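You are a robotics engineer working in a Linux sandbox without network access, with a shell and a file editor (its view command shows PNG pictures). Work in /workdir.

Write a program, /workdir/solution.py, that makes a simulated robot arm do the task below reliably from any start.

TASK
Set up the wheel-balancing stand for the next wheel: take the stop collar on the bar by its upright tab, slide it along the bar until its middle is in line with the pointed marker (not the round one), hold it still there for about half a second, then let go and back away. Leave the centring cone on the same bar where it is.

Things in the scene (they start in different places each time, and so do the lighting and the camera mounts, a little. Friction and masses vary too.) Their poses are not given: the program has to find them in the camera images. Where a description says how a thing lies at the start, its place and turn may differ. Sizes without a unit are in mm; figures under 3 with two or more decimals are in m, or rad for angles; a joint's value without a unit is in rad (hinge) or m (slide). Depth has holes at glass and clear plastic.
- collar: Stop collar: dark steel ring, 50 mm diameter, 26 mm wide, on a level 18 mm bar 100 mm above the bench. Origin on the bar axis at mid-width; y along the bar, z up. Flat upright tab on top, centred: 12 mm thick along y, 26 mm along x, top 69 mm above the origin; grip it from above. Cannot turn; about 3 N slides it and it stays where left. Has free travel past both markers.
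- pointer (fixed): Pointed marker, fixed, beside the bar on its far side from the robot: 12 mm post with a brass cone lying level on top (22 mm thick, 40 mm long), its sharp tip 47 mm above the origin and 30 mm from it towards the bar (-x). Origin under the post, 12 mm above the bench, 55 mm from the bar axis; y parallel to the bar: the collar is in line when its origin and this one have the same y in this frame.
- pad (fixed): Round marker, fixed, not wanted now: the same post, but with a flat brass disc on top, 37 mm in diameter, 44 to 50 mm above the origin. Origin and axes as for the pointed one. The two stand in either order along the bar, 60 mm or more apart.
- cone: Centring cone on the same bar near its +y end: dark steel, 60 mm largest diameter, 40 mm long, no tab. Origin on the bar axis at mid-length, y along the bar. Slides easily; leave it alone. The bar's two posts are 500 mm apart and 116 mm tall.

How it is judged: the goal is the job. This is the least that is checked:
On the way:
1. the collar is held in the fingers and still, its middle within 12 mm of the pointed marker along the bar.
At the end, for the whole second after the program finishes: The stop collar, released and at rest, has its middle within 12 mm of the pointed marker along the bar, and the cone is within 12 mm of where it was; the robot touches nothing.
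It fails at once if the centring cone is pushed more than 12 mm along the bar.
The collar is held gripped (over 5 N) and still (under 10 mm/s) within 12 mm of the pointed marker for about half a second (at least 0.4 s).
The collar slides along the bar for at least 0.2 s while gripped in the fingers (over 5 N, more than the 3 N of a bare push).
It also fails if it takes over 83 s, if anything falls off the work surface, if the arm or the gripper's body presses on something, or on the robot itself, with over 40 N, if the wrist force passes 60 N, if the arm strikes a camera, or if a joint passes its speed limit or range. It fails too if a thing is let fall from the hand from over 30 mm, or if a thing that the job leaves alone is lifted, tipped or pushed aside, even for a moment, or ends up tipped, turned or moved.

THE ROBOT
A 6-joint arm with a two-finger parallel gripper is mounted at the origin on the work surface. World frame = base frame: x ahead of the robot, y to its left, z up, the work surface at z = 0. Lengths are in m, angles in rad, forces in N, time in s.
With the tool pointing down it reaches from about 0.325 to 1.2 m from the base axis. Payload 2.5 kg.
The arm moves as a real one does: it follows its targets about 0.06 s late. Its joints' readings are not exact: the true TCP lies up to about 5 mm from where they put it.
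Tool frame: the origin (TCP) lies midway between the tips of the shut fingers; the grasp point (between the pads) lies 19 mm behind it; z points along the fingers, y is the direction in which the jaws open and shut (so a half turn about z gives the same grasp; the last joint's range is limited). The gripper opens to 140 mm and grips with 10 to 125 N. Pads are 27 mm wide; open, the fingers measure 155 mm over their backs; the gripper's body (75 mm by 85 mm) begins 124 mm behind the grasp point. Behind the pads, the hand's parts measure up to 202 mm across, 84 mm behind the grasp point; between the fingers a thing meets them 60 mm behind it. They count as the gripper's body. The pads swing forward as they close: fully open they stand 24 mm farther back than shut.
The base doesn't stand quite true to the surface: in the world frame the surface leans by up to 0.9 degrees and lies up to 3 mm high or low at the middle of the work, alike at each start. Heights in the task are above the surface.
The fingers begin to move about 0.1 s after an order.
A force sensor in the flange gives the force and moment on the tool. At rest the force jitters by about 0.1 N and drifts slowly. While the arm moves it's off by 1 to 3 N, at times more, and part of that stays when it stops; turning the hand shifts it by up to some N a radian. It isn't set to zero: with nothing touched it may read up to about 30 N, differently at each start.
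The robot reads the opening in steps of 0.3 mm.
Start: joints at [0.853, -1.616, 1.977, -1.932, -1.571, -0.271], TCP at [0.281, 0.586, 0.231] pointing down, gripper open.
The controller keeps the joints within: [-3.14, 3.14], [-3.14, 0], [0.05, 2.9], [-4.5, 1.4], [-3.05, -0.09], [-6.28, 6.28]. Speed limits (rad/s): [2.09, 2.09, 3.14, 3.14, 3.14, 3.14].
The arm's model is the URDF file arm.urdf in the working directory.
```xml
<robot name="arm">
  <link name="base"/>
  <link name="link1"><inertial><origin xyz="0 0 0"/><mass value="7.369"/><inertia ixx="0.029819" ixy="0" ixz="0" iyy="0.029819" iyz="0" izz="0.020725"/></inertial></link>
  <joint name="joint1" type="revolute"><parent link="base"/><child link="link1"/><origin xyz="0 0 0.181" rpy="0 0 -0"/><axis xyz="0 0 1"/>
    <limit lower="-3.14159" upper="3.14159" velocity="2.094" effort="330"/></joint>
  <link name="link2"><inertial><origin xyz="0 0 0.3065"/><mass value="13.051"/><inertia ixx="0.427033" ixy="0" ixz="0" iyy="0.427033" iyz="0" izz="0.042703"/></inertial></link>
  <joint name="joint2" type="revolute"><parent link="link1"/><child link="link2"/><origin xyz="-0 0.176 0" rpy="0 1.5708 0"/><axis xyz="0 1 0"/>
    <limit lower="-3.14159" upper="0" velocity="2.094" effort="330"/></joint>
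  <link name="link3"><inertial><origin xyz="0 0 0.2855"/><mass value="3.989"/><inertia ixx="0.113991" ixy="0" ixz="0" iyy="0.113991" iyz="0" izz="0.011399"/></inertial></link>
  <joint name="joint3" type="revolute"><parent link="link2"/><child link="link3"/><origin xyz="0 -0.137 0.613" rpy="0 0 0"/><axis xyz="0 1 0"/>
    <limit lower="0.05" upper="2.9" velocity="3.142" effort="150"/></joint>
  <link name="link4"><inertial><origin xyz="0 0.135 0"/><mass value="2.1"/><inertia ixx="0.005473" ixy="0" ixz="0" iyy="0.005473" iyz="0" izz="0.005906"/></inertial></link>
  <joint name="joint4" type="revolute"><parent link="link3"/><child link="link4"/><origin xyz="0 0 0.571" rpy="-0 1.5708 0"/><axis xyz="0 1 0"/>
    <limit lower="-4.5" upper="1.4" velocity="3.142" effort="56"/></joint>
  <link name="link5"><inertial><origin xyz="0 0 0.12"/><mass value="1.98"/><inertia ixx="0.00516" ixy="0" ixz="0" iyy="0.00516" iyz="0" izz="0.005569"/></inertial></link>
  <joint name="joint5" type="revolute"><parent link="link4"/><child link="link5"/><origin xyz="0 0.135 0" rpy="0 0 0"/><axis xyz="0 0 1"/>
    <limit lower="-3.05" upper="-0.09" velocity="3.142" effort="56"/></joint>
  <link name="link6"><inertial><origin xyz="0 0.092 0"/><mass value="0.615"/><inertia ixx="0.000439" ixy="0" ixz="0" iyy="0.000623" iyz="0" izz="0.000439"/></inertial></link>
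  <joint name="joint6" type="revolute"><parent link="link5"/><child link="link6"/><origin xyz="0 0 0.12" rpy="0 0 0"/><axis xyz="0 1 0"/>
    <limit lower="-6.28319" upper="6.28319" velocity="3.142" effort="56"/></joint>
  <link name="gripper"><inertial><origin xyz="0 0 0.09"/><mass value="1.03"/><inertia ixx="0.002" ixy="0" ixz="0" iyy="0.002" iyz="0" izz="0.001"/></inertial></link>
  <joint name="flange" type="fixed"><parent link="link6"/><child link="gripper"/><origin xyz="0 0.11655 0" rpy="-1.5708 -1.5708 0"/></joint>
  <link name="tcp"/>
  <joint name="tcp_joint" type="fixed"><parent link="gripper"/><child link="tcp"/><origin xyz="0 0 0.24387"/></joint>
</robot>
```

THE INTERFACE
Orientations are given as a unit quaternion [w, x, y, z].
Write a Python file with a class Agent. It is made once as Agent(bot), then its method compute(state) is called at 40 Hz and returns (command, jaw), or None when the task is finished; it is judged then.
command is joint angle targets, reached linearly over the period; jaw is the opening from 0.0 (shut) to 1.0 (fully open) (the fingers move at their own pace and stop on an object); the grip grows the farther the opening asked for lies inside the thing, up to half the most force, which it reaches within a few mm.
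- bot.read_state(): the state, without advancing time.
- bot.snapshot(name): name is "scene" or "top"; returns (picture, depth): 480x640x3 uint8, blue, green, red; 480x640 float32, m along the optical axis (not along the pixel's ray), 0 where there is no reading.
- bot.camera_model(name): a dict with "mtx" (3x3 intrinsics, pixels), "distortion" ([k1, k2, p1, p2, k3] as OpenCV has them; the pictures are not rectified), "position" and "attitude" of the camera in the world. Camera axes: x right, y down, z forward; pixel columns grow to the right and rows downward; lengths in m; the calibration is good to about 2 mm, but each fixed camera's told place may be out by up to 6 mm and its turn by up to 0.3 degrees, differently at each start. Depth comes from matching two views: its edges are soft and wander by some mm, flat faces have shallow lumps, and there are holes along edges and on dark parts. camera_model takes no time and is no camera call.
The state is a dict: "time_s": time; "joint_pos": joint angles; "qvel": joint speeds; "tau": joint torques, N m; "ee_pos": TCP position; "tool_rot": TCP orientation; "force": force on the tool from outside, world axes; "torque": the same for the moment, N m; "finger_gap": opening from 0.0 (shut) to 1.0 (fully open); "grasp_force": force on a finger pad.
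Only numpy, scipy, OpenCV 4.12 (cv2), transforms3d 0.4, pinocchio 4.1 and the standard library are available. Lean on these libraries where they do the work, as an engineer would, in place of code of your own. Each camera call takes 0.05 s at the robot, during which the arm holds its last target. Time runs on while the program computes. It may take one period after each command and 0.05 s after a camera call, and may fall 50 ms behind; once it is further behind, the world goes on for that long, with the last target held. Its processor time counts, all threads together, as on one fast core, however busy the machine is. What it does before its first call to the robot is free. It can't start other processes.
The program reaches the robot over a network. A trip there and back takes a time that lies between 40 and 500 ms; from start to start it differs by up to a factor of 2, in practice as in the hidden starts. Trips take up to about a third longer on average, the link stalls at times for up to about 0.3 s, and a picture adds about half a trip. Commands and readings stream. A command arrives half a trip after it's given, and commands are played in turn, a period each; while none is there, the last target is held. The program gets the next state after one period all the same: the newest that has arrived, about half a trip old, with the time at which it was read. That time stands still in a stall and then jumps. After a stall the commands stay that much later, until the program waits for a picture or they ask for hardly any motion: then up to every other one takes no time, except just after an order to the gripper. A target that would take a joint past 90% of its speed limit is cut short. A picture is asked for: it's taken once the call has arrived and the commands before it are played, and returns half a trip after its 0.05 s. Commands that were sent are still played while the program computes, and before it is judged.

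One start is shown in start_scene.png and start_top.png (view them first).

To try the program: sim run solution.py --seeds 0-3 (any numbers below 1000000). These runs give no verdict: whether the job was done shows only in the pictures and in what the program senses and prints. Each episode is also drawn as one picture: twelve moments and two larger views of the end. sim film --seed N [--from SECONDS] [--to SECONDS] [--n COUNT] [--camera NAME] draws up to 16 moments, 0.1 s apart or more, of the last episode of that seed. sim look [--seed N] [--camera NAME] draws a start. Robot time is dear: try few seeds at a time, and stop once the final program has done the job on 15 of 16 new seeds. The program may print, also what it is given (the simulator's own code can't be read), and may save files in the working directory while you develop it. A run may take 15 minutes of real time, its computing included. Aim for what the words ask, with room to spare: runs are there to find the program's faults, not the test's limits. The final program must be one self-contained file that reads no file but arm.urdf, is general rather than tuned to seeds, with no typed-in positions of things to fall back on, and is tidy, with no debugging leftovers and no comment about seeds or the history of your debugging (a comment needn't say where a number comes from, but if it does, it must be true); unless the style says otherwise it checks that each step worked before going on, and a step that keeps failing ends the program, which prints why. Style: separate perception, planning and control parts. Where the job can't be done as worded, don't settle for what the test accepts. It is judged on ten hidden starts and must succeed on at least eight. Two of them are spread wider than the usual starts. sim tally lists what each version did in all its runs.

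```bash
cd /workdir; ls -la; sim --help; cat arm.urdf | head -5; nproc
```

View /workdir/start_scene.png

View /workdir/start_top.png

```text
total 796
drwxr-xr-x  3 agent agent   4096 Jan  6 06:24 .
drwxr-xr-x 23 root  root    4096 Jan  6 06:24 ..
-rw-r--r--  1 agent agent   2862 Jan  1  1970 arm.urdf
drwxr-xr-x  2 agent agent   4096 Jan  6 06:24 pics
-rw-r--r--  1 agent agent 432163 Jan  1  1970 start_scene.png
-rw-r--r--  1 agent agent 362613 Jan  1  1970 start_top.png
usage: sim [-h] {run,look,film,tally} ...

positional arguments:
  {run,look,film,tally}

options:
  -h, --help            show this help message and exit
<robot name="arm">
  <link name="base"/>
  <link name="link1"><inertial><origin xyz="0 0 0"/><mass value="7.369"/><inertia ixx="0.029819" ixy="0" ixz="0" iyy="0.029819" iyz="0" izz="0.020725"/></inertial></link>
  <joint name="joint1" type="revolute"><parent link="base"/><child link="link1"/><origin xyz="0 0 0.181" rpy="0 0 -0"/><axis xyz="0 0 1"/>
    <limit lower="-3.14159" upper="3.14159" velocity="2.094" effort="330"/></joint>
4
```

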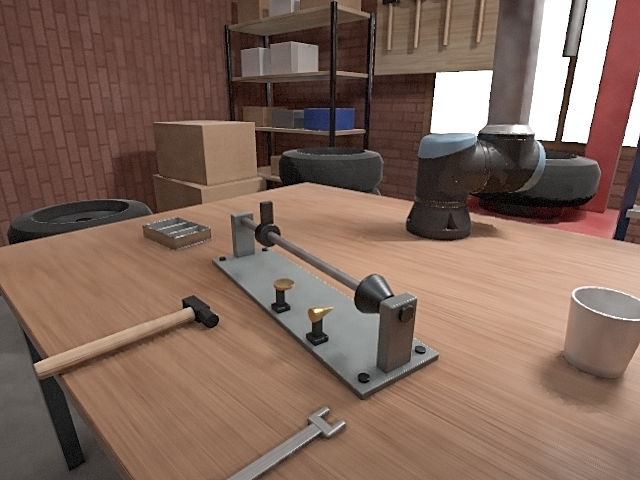

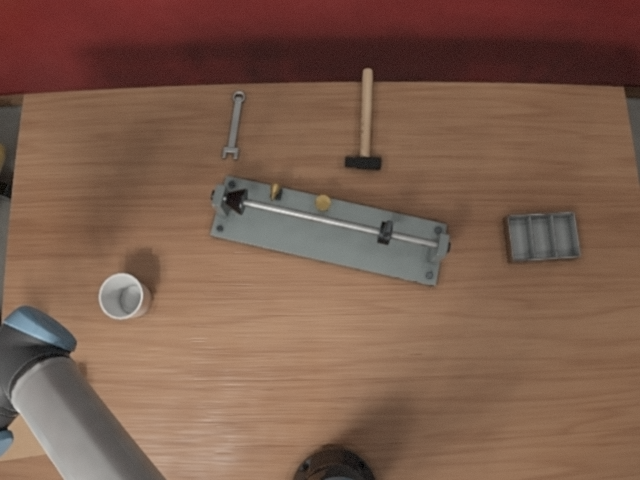

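```bash
cd /workdir; sim run --help; sim look --help; sim film --help; mkdir -p data; cat > rec.py <<'E'
import numpy as np, time, pickle, os
class Agent:
    def __init__(s,bot): s.bot=bot
    def compute(s,st):
        d={'st':st}
        for n in('scene','top'):
            d[n]=[s.bot.snapshot(n) for _ in range(3)]; d[n+'_m']=s.bot.camera_model(n)
        print(st, s.bot.read_state()['time_s'], d['scene_m'], d['top_m'])
        k=len(os.listdir('data'))
        pickle.dump(d,open('data/%d_%d.pkl'%(k,os.getpid()),'wb'))
        return None
E
sim run rec.py --seeds 0-1; ls data pics
```

```text
usage: sim run [-h] [--seeds SEEDS] [--film] program

positional arguments:
  program

options:
  -h, --help     show this help message and exit
  --seeds SEEDS
  --film
usage: sim look [-h] [--seed SEED] [--camera CAMERA]

options:
  -h, --help       show this help message and exit
  --seed SEED
  --camera CAMERA
usage: sim film [-h] [--seed SEED] [--from START] [--to STOP] [--n N]
                [--camera CAMERA]

options:
  -h, --help       show this help message and exit
  --seed SEED
  --from START
  --to STOP
  --n N
  --camera CAMERA
seed 0: ran (5.67 s)
  peaks (forces smoothed over 0.04 s; joint_speed as a share of its limit): {'wrist_N': 0.04, 'joint_speed': 0.0}
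  printed:
    {'time_s': 0.0, 'joint_pos': array([ 0.8529963 , -1.61630173,  1.97740668, -1.93189857, -1.57079867,
           -0.27100926]), 'qvel': array([ 1.69450421e-03, -9.53671657e-04, -2.83403995e-03, -1.09972786e-03,
           -2.58297374e-03, -3.41970342e-05]), 'tau': array([ 4.97378874e-01, -4.11303808e+01, -4.43850247e+01, -4.22419168e+00,
            8.16768452e-03,  6.58197955e-03]), 'ee_pos': array([0.28086243, 0.58619885, 0.23121016]), 'tool_rot': array([ 1.51045259e-06,  8.46189562e-01,  5.32881999e-01, -9.58470498e-07]), 'force': array([  5.8043586 ,  10.56640989, -17.66112702]), 'torque': array([ 0.24873142, -0.33163229, -0.11616488]), 'grasp_force': 0.0, 'finger_gap': 0.9995142857142856} 4.1417 {'mtx': array([[383.39903399,   0.        , 317.18734325],
           [  0.        , 383.39903399, 244.95832798],
           [  0.        ,   0.        ,   1.        ]]), 'distortion': array([-0.04346423,  0.        ,  0.        ,  0.        ,  0.        ]), 'position': array([1.05587914, 0.44827895, 0.38800577]), 'attitude': array([-0.23077497,  0.34657484,  0.76383943, -0.49313094])} {'mtx': array([[551.46903531,   0.        , 315.41107306],
           [  0.        , 551.46903531, 241.74409692],
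           [  0.        ,   0.        ,   1.        ]]), 'distortion': array([-0.15247101,  0.        ,  0.        ,  0.        ,  0.        ]), 'position': array([ 0.29500403, -0.00243436,  1.27605602]), 'attitude': array([-0.07771536,  0.71076078, -0.69556319,  0.0705073 ])}
seed 1: ran (5.31 s)
  peaks (forces smoothed over 0.04 s; joint_speed as a share of its limit): {'wrist_N': 0.04, 'joint_speed': 0.0}
  printed:
    {'time_s': 0.0, 'joint_pos': array([ 0.85300064, -1.61629776,  1.97740063, -1.93190289, -1.57079745,
           -0.27099779]), 'qvel': array([-3.31692622e-04,  4.74655794e-04, -2.40188710e-03, -2.21433776e-06,
            3.05529956e-03,  2.52239805e-03]), 'tau': array([ 5.00964849e-01, -4.11520652e+01, -4.43768403e+01, -4.22173590e+00,
            2.64410146e-02,  1.53666373e-02]), 'ee_pos': array([0.28086294, 0.58620424, 0.23121215]), 'tool_rot': array([6.52998968e-09, 8.46191464e-01, 5.32878979e-01, 1.92741992e-06]), 'force': array([  1.41063069, -10.49362034,  -4.565502  ]), 'torque': array([-0.10687772,  0.04651216, -0.13236626]), 'grasp_force': 0.0, 'finger_gap': 0.9995142857142856} 3.8083 {'mtx': array([[383.39903399,   0.        , 317.18734325],
           [  0.        , 383.39903399, 244.95832798],
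           [  0.        ,   0.        ,   1.        ]]), 'distortion': array([-0.04346423,  0.        ,  0.        ,  0.        ,  0.        ]), 'position': array([1.04002544, 0.46902145, 0.38853374]), 'attitude': array([-0.20367767,  0.33664648,  0.77443615, -0.49541215])} {'mtx': array([[551.46903531,   0.        , 315.41107306],
           [  0.        , 551.46903531, 241.74409692],
           [  0.        ,   0.        ,   1.        ]]), 'distortion': array([-0.15247101,  0.        ,  0.        ,  0.        ,  0.        ]), 'position': array([0.29453297, 0.01844905, 1.25817803]), 'attitude': array([ 0.07673725, -0.65998196,  0.74350451, -0.07573802])}
2 run
data:
0_901.pkl
1_903.pkl

pics:
```

```bash
cd /workdir; sed -i '/print(st/d' rec.py; sim run rec.py --seeds 2-11 | grep seed; cat > view.py <<'E'
import numpy as np,cv2,pickle,glob
from transforms3d.quaternions import quat2mat
fs=sorted(glob.glob('data/*.pkl'),key=lambda f:int(f[5:].split('_')[0]))
D=[pickle.load(open(f,'rb')) for f in fs]
if __name__=='__main__':
  for n in('top','scene'):
    cv2.imwrite('all_%s.png'%n,np.vstack([np.hstack([d[n][0][0] for d in D[i*3:i*3+3]]) for i in range(4)]))
E
python3 view.py
```

View /workdir/all_top.png

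View /workdir/all_scene.png

```text
seed 2: ran (4.48 s)
seed 3: ran (4.3 s)
seed 4: ran (6.28 s)
seed 5: ran (4.23 s)
seed 6: ran (4.63 s)
seed 7: ran (4.22 s)
seed 8: ran (4.93 s)
seed 9: ran (4.95 s)
seed 10: ran (6.17 s)
seed 11: ran (4.61 s)
```

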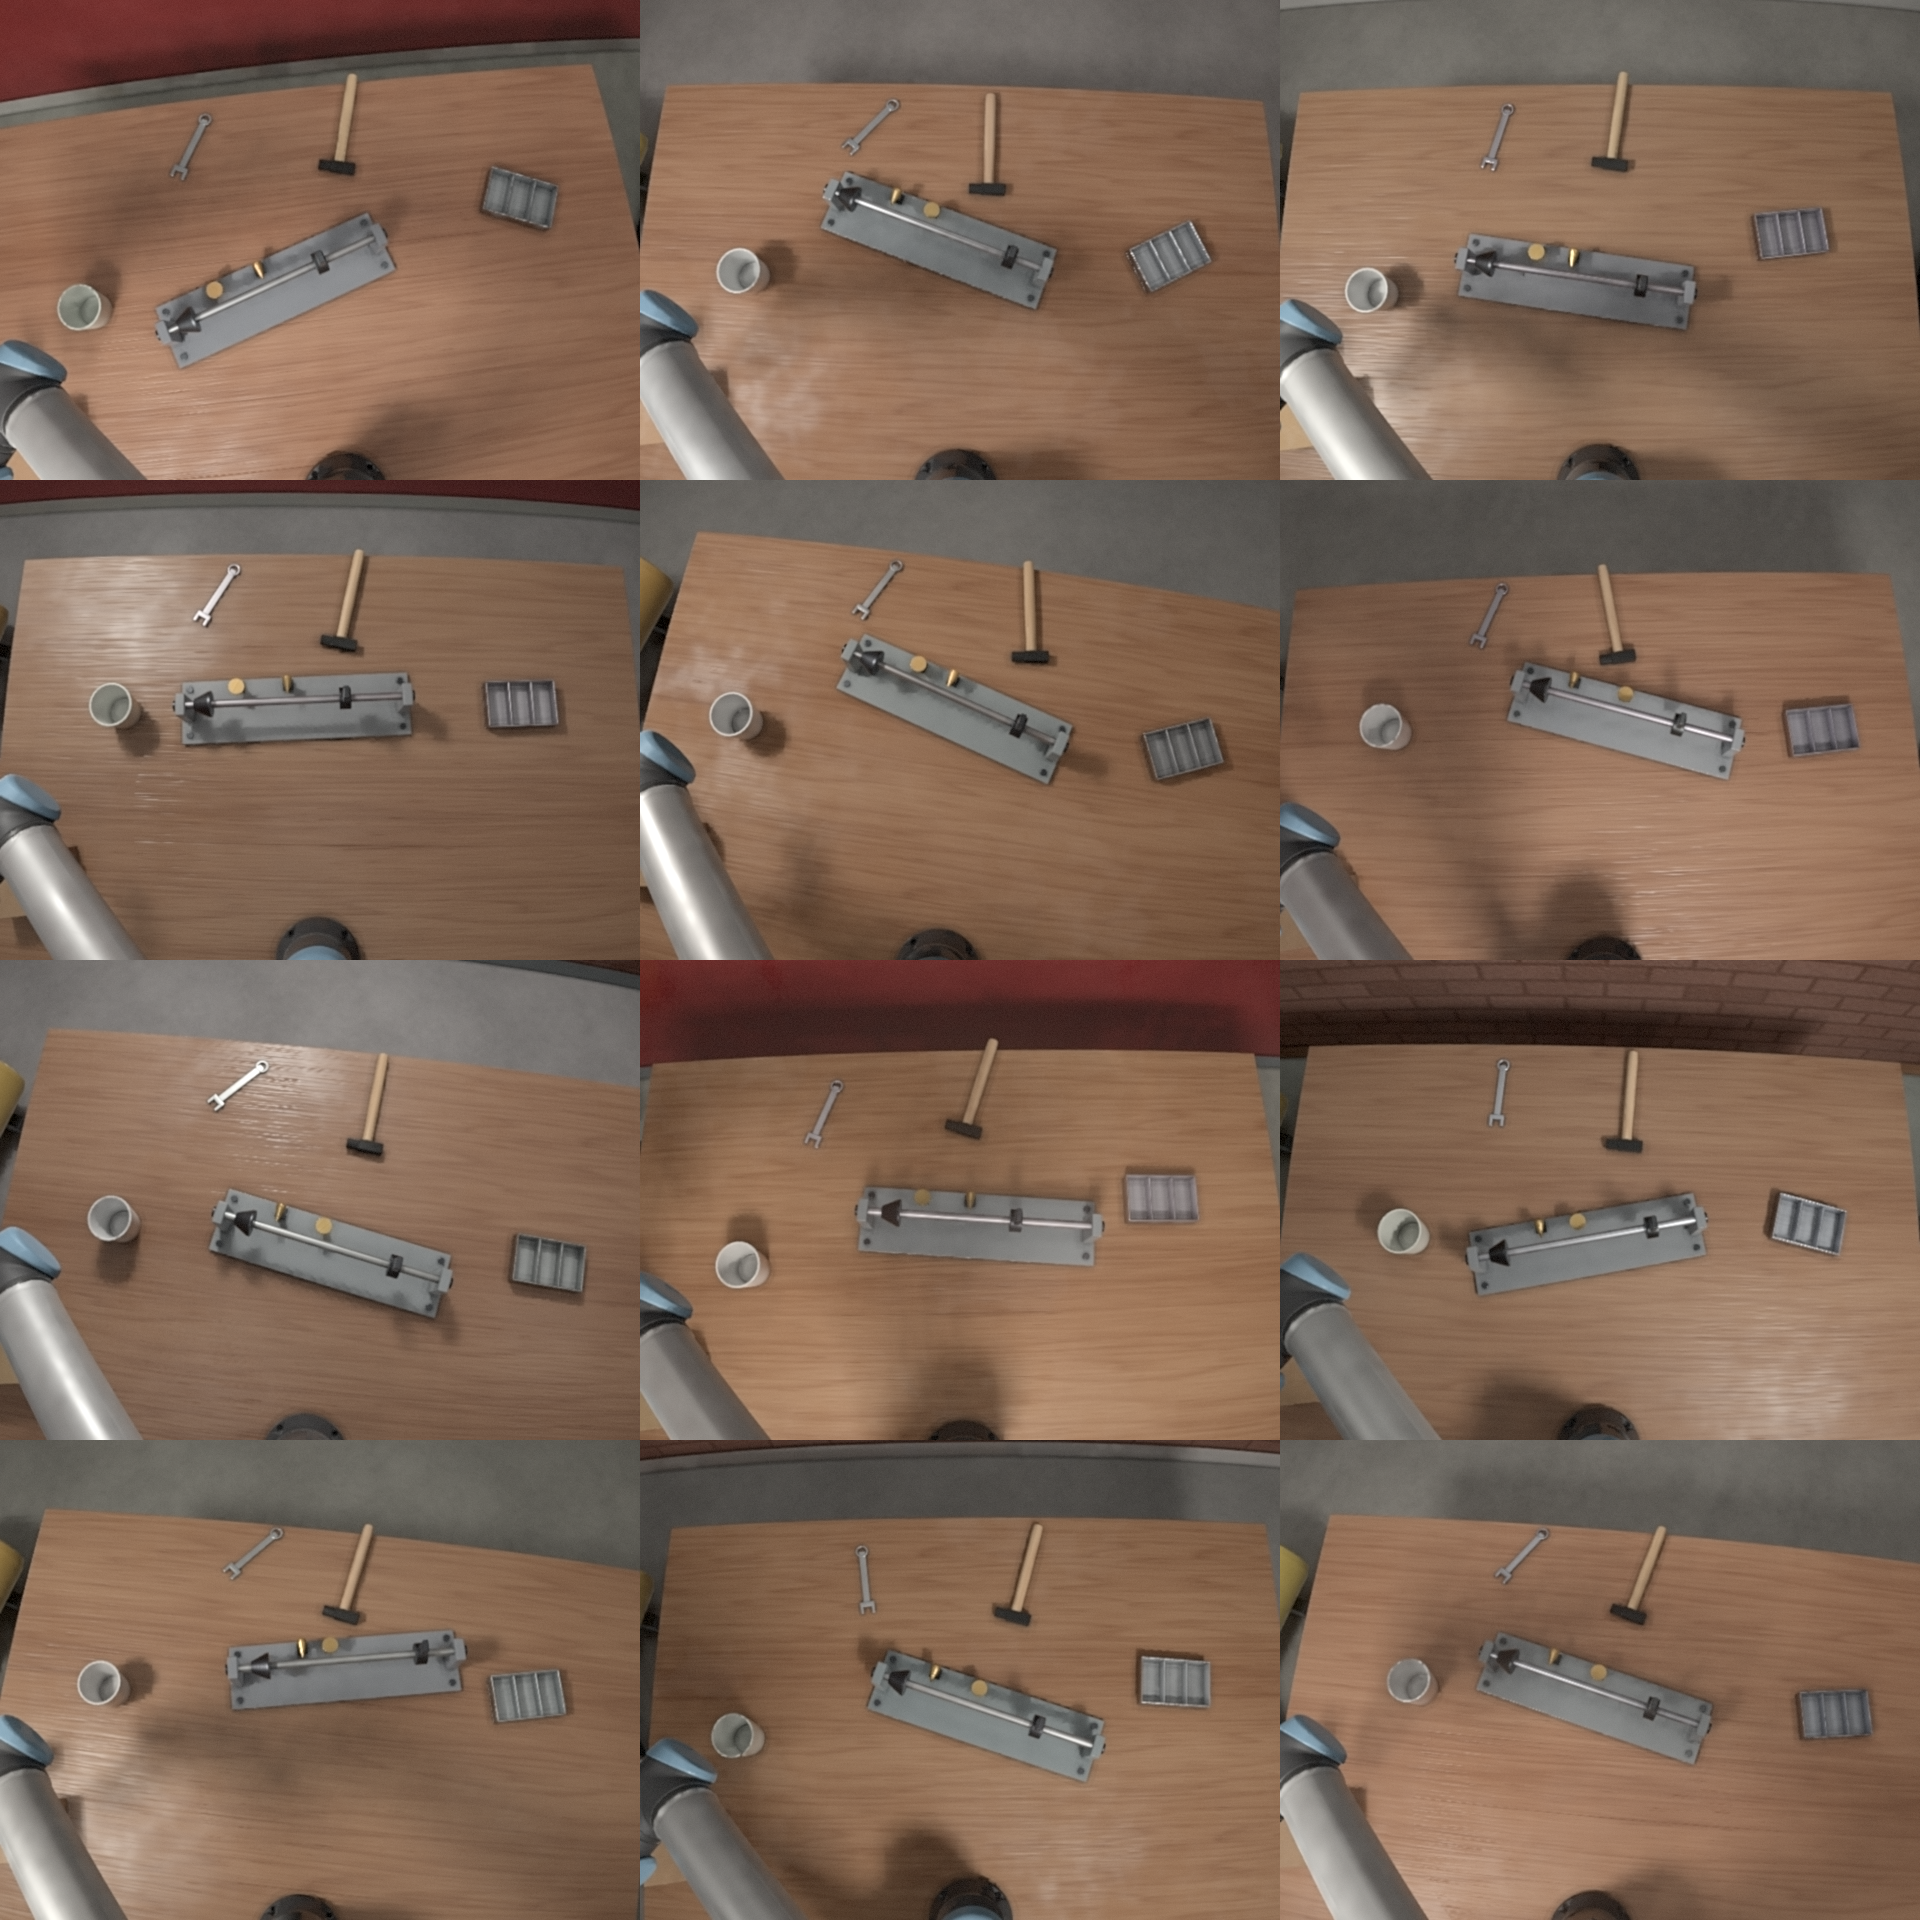

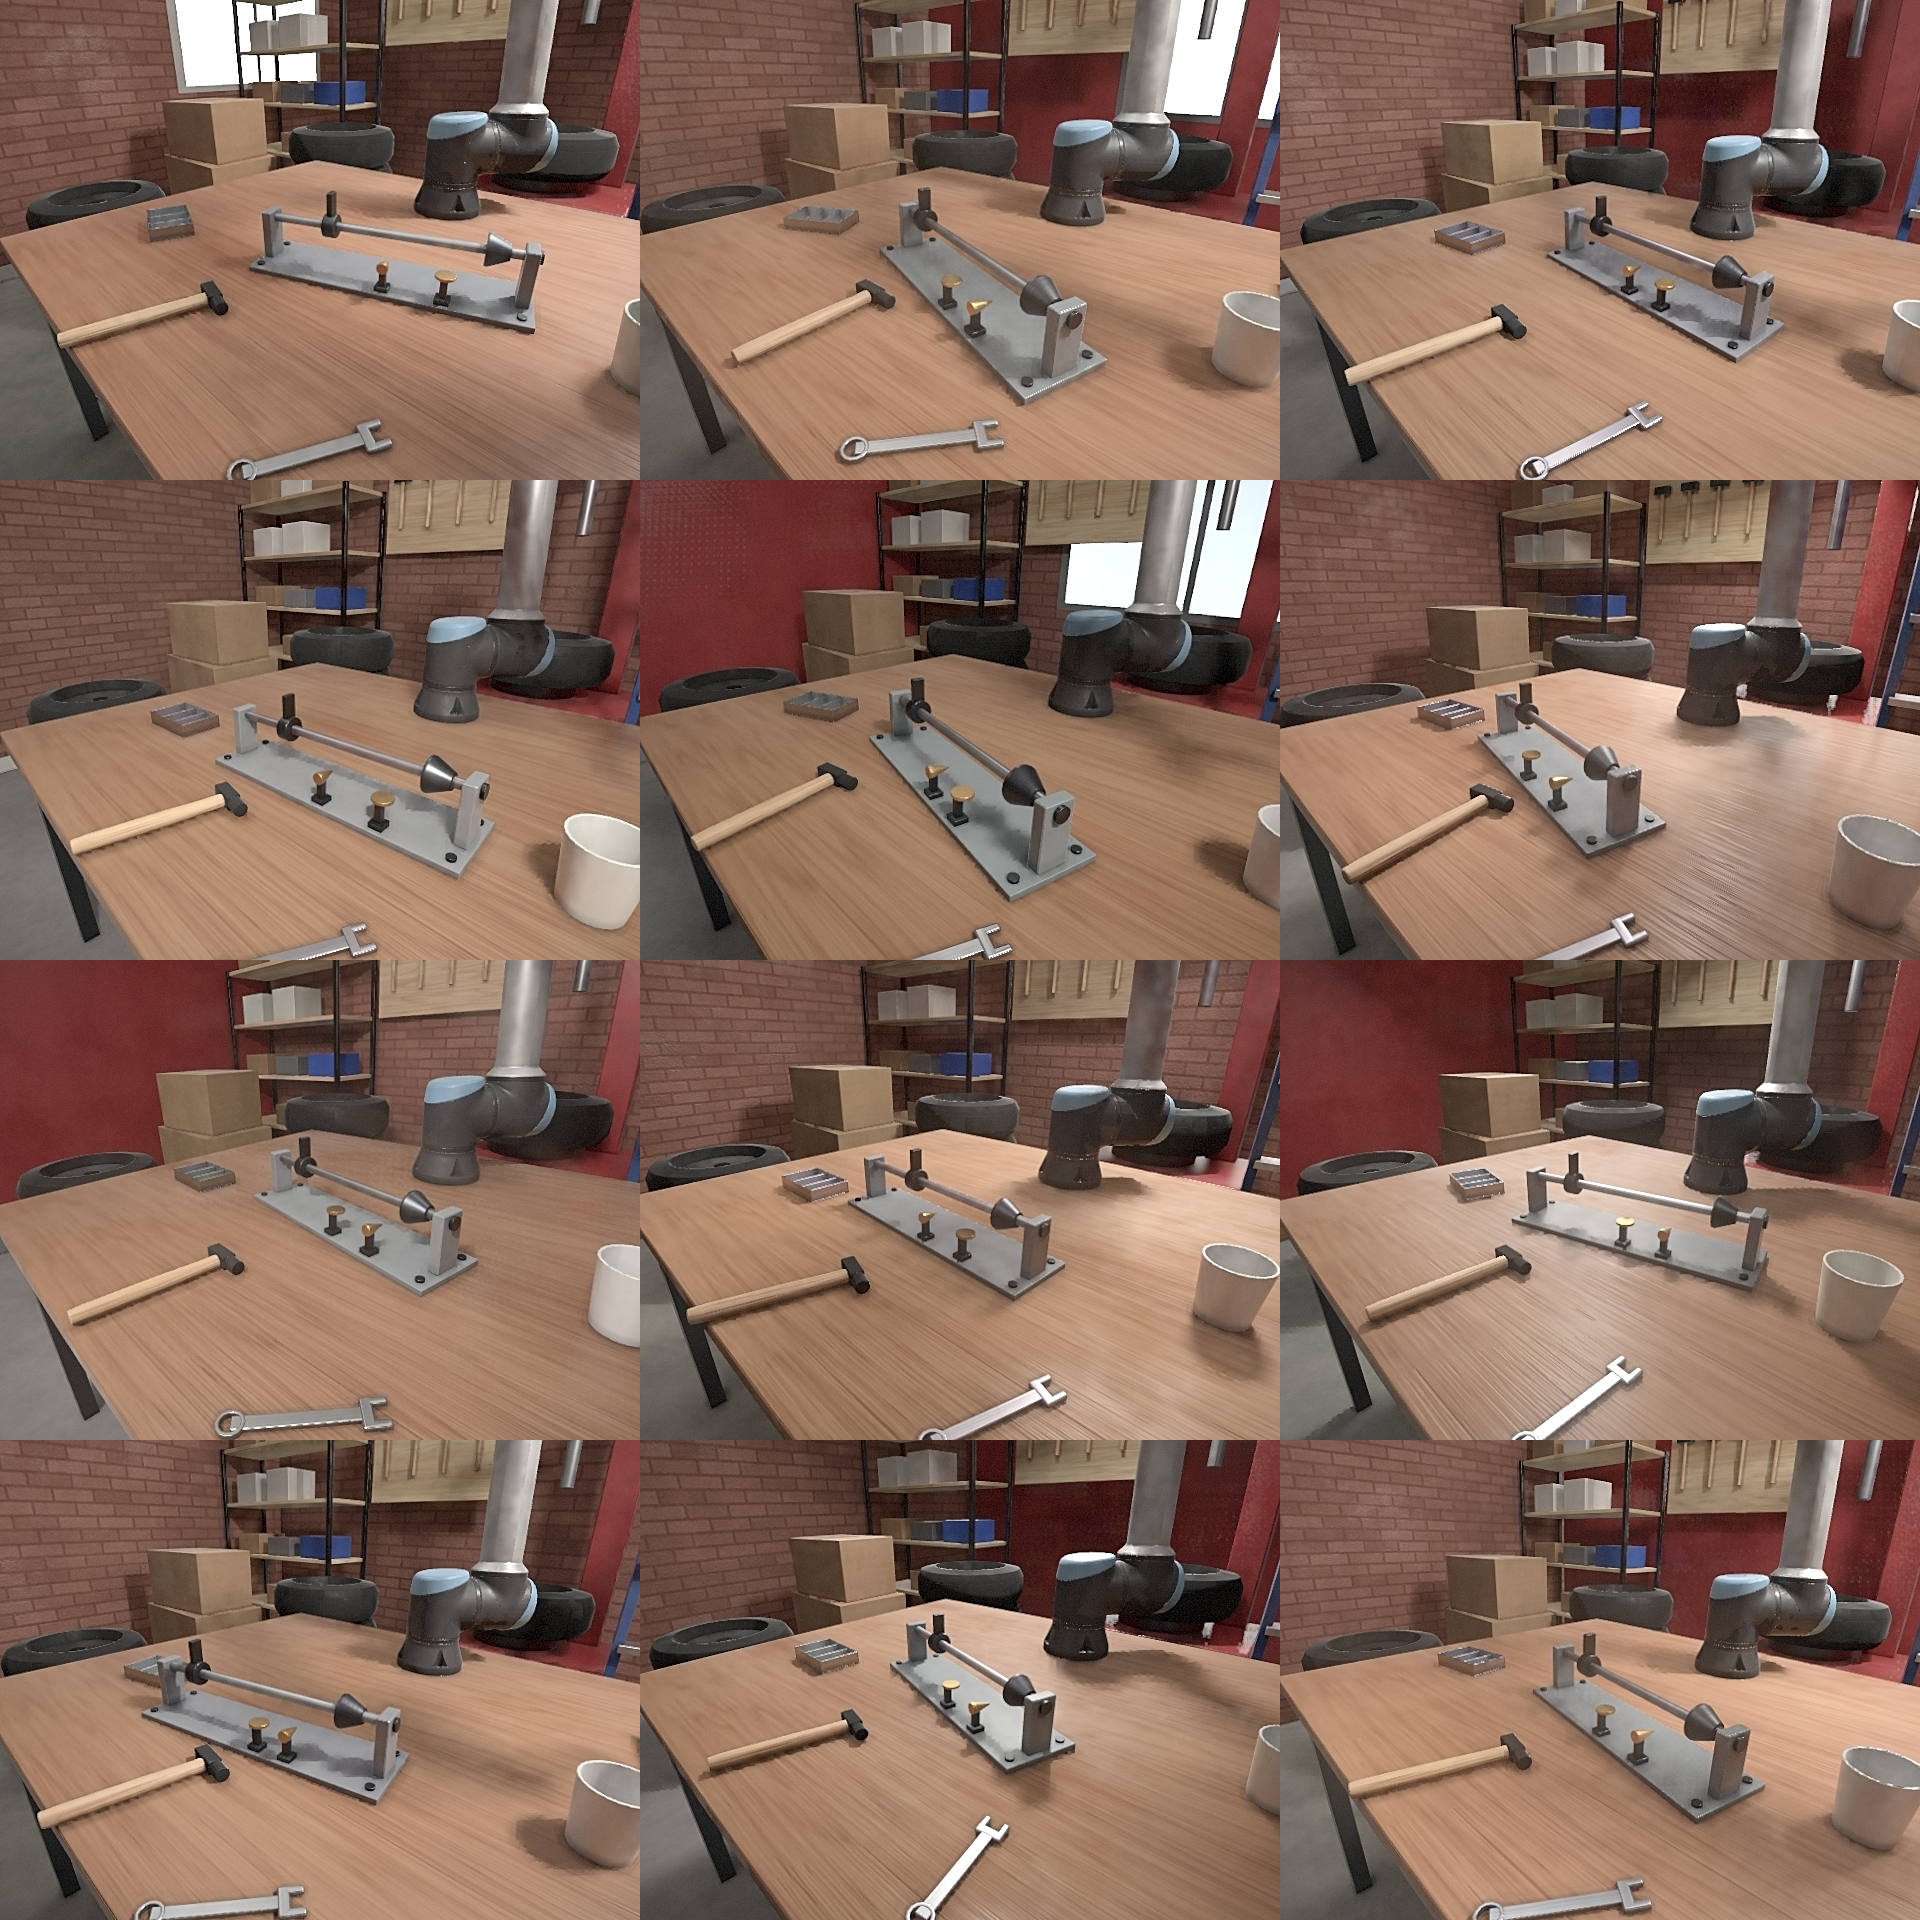

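```bash
cd /workdir; cat > v2.py <<'E'
from view import *
def cloud(dep,m):
    v,u=np.mgrid[:480,:640]
    n=cv2.undistortPoints(np.stack([u,v],-1).reshape(-1,1,2).astype(np.float32),m['mtx'],m['distortion']).reshape(480,640,2)
    return (np.dstack([n,np.ones((480,640))])*dep[...,None])@quat2mat(m['attitude']).T+m['position']
if __name__=='__main__':
  rows=[]
  for i,n,(x,y) in((0,'top',(140,195)),(5,'top',(210,150)),(0,'scene',(250,170)),(5,'scene',(150,190))):
    im,dep=D[i][n][0]; P=cloud(dep,D[i][n+'_m'])
    h=cv2.applyColorMap(np.clip((P[...,2]+.02)/.2*255,0,255).astype(np.uint8),cv2.COLORMAP_TURBO);h[dep==0]=0
    rows.append(cv2.resize(np.hstack([a[y:y+170,x:x+300] for a in(im,h)]),None,fx=3,fy=3,interpolation=cv2.INTER_NEAREST))
    a,b=D[i][n][0][1],D[i][n][1][1];ok=(a>0)&(b>0)&(a<1.4);print(np.median(abs(a-b)[ok]))
  cv2.imwrite('z.png',np.vstack(rows))
  for d in D: print(d['top_m']['position'],d['scene_m']['position'])
E
python3 v2.py
```

View /workdir/z.png

```text
0.0024727583
0.0025413036
0.0013537407
0.0013796091
[0.29453297 0.01844905 1.25817803] [1.04002544 0.46902145 0.38853374]
[ 0.29500403 -0.00243436  1.27605602] [1.05587914 0.44827895 0.38800577]
[ 0.29812078 -0.00214338  1.28912366] [1.06809711 0.46793954 0.3845015 ]
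[ 0.32144349 -0.01540317  1.29123243] [1.04563319 0.47515953 0.38234016]
[ 0.29234183 -0.01022197  1.25907315] [1.02845155 0.47457982 0.38257618]
[ 0.30976105 -0.00973553  1.28108773] [1.07066439 0.4643942  0.37842791]
[ 0.28073319 -0.00218218  1.2656807 ] [1.02934139 0.45673298 0.36420431]
[0.29020086 0.00242336 1.2561405 ] [1.05788631 0.47618008 0.39330861]
[0.29453908 0.01140771 1.29177508] [1.05516326 0.48688137 0.3819078 ]
[ 0.3091133  -0.00754198  1.27492837] [1.02706163 0.46829389 0.39125963]
[ 0.30753699 -0.00246272  1.29440611] [1.03726483 0.46361762 0.3972732 ]
[ 0.29068687 -0.00949149  1.27864046] [1.06687527 0.46181423 0.36577591]
```

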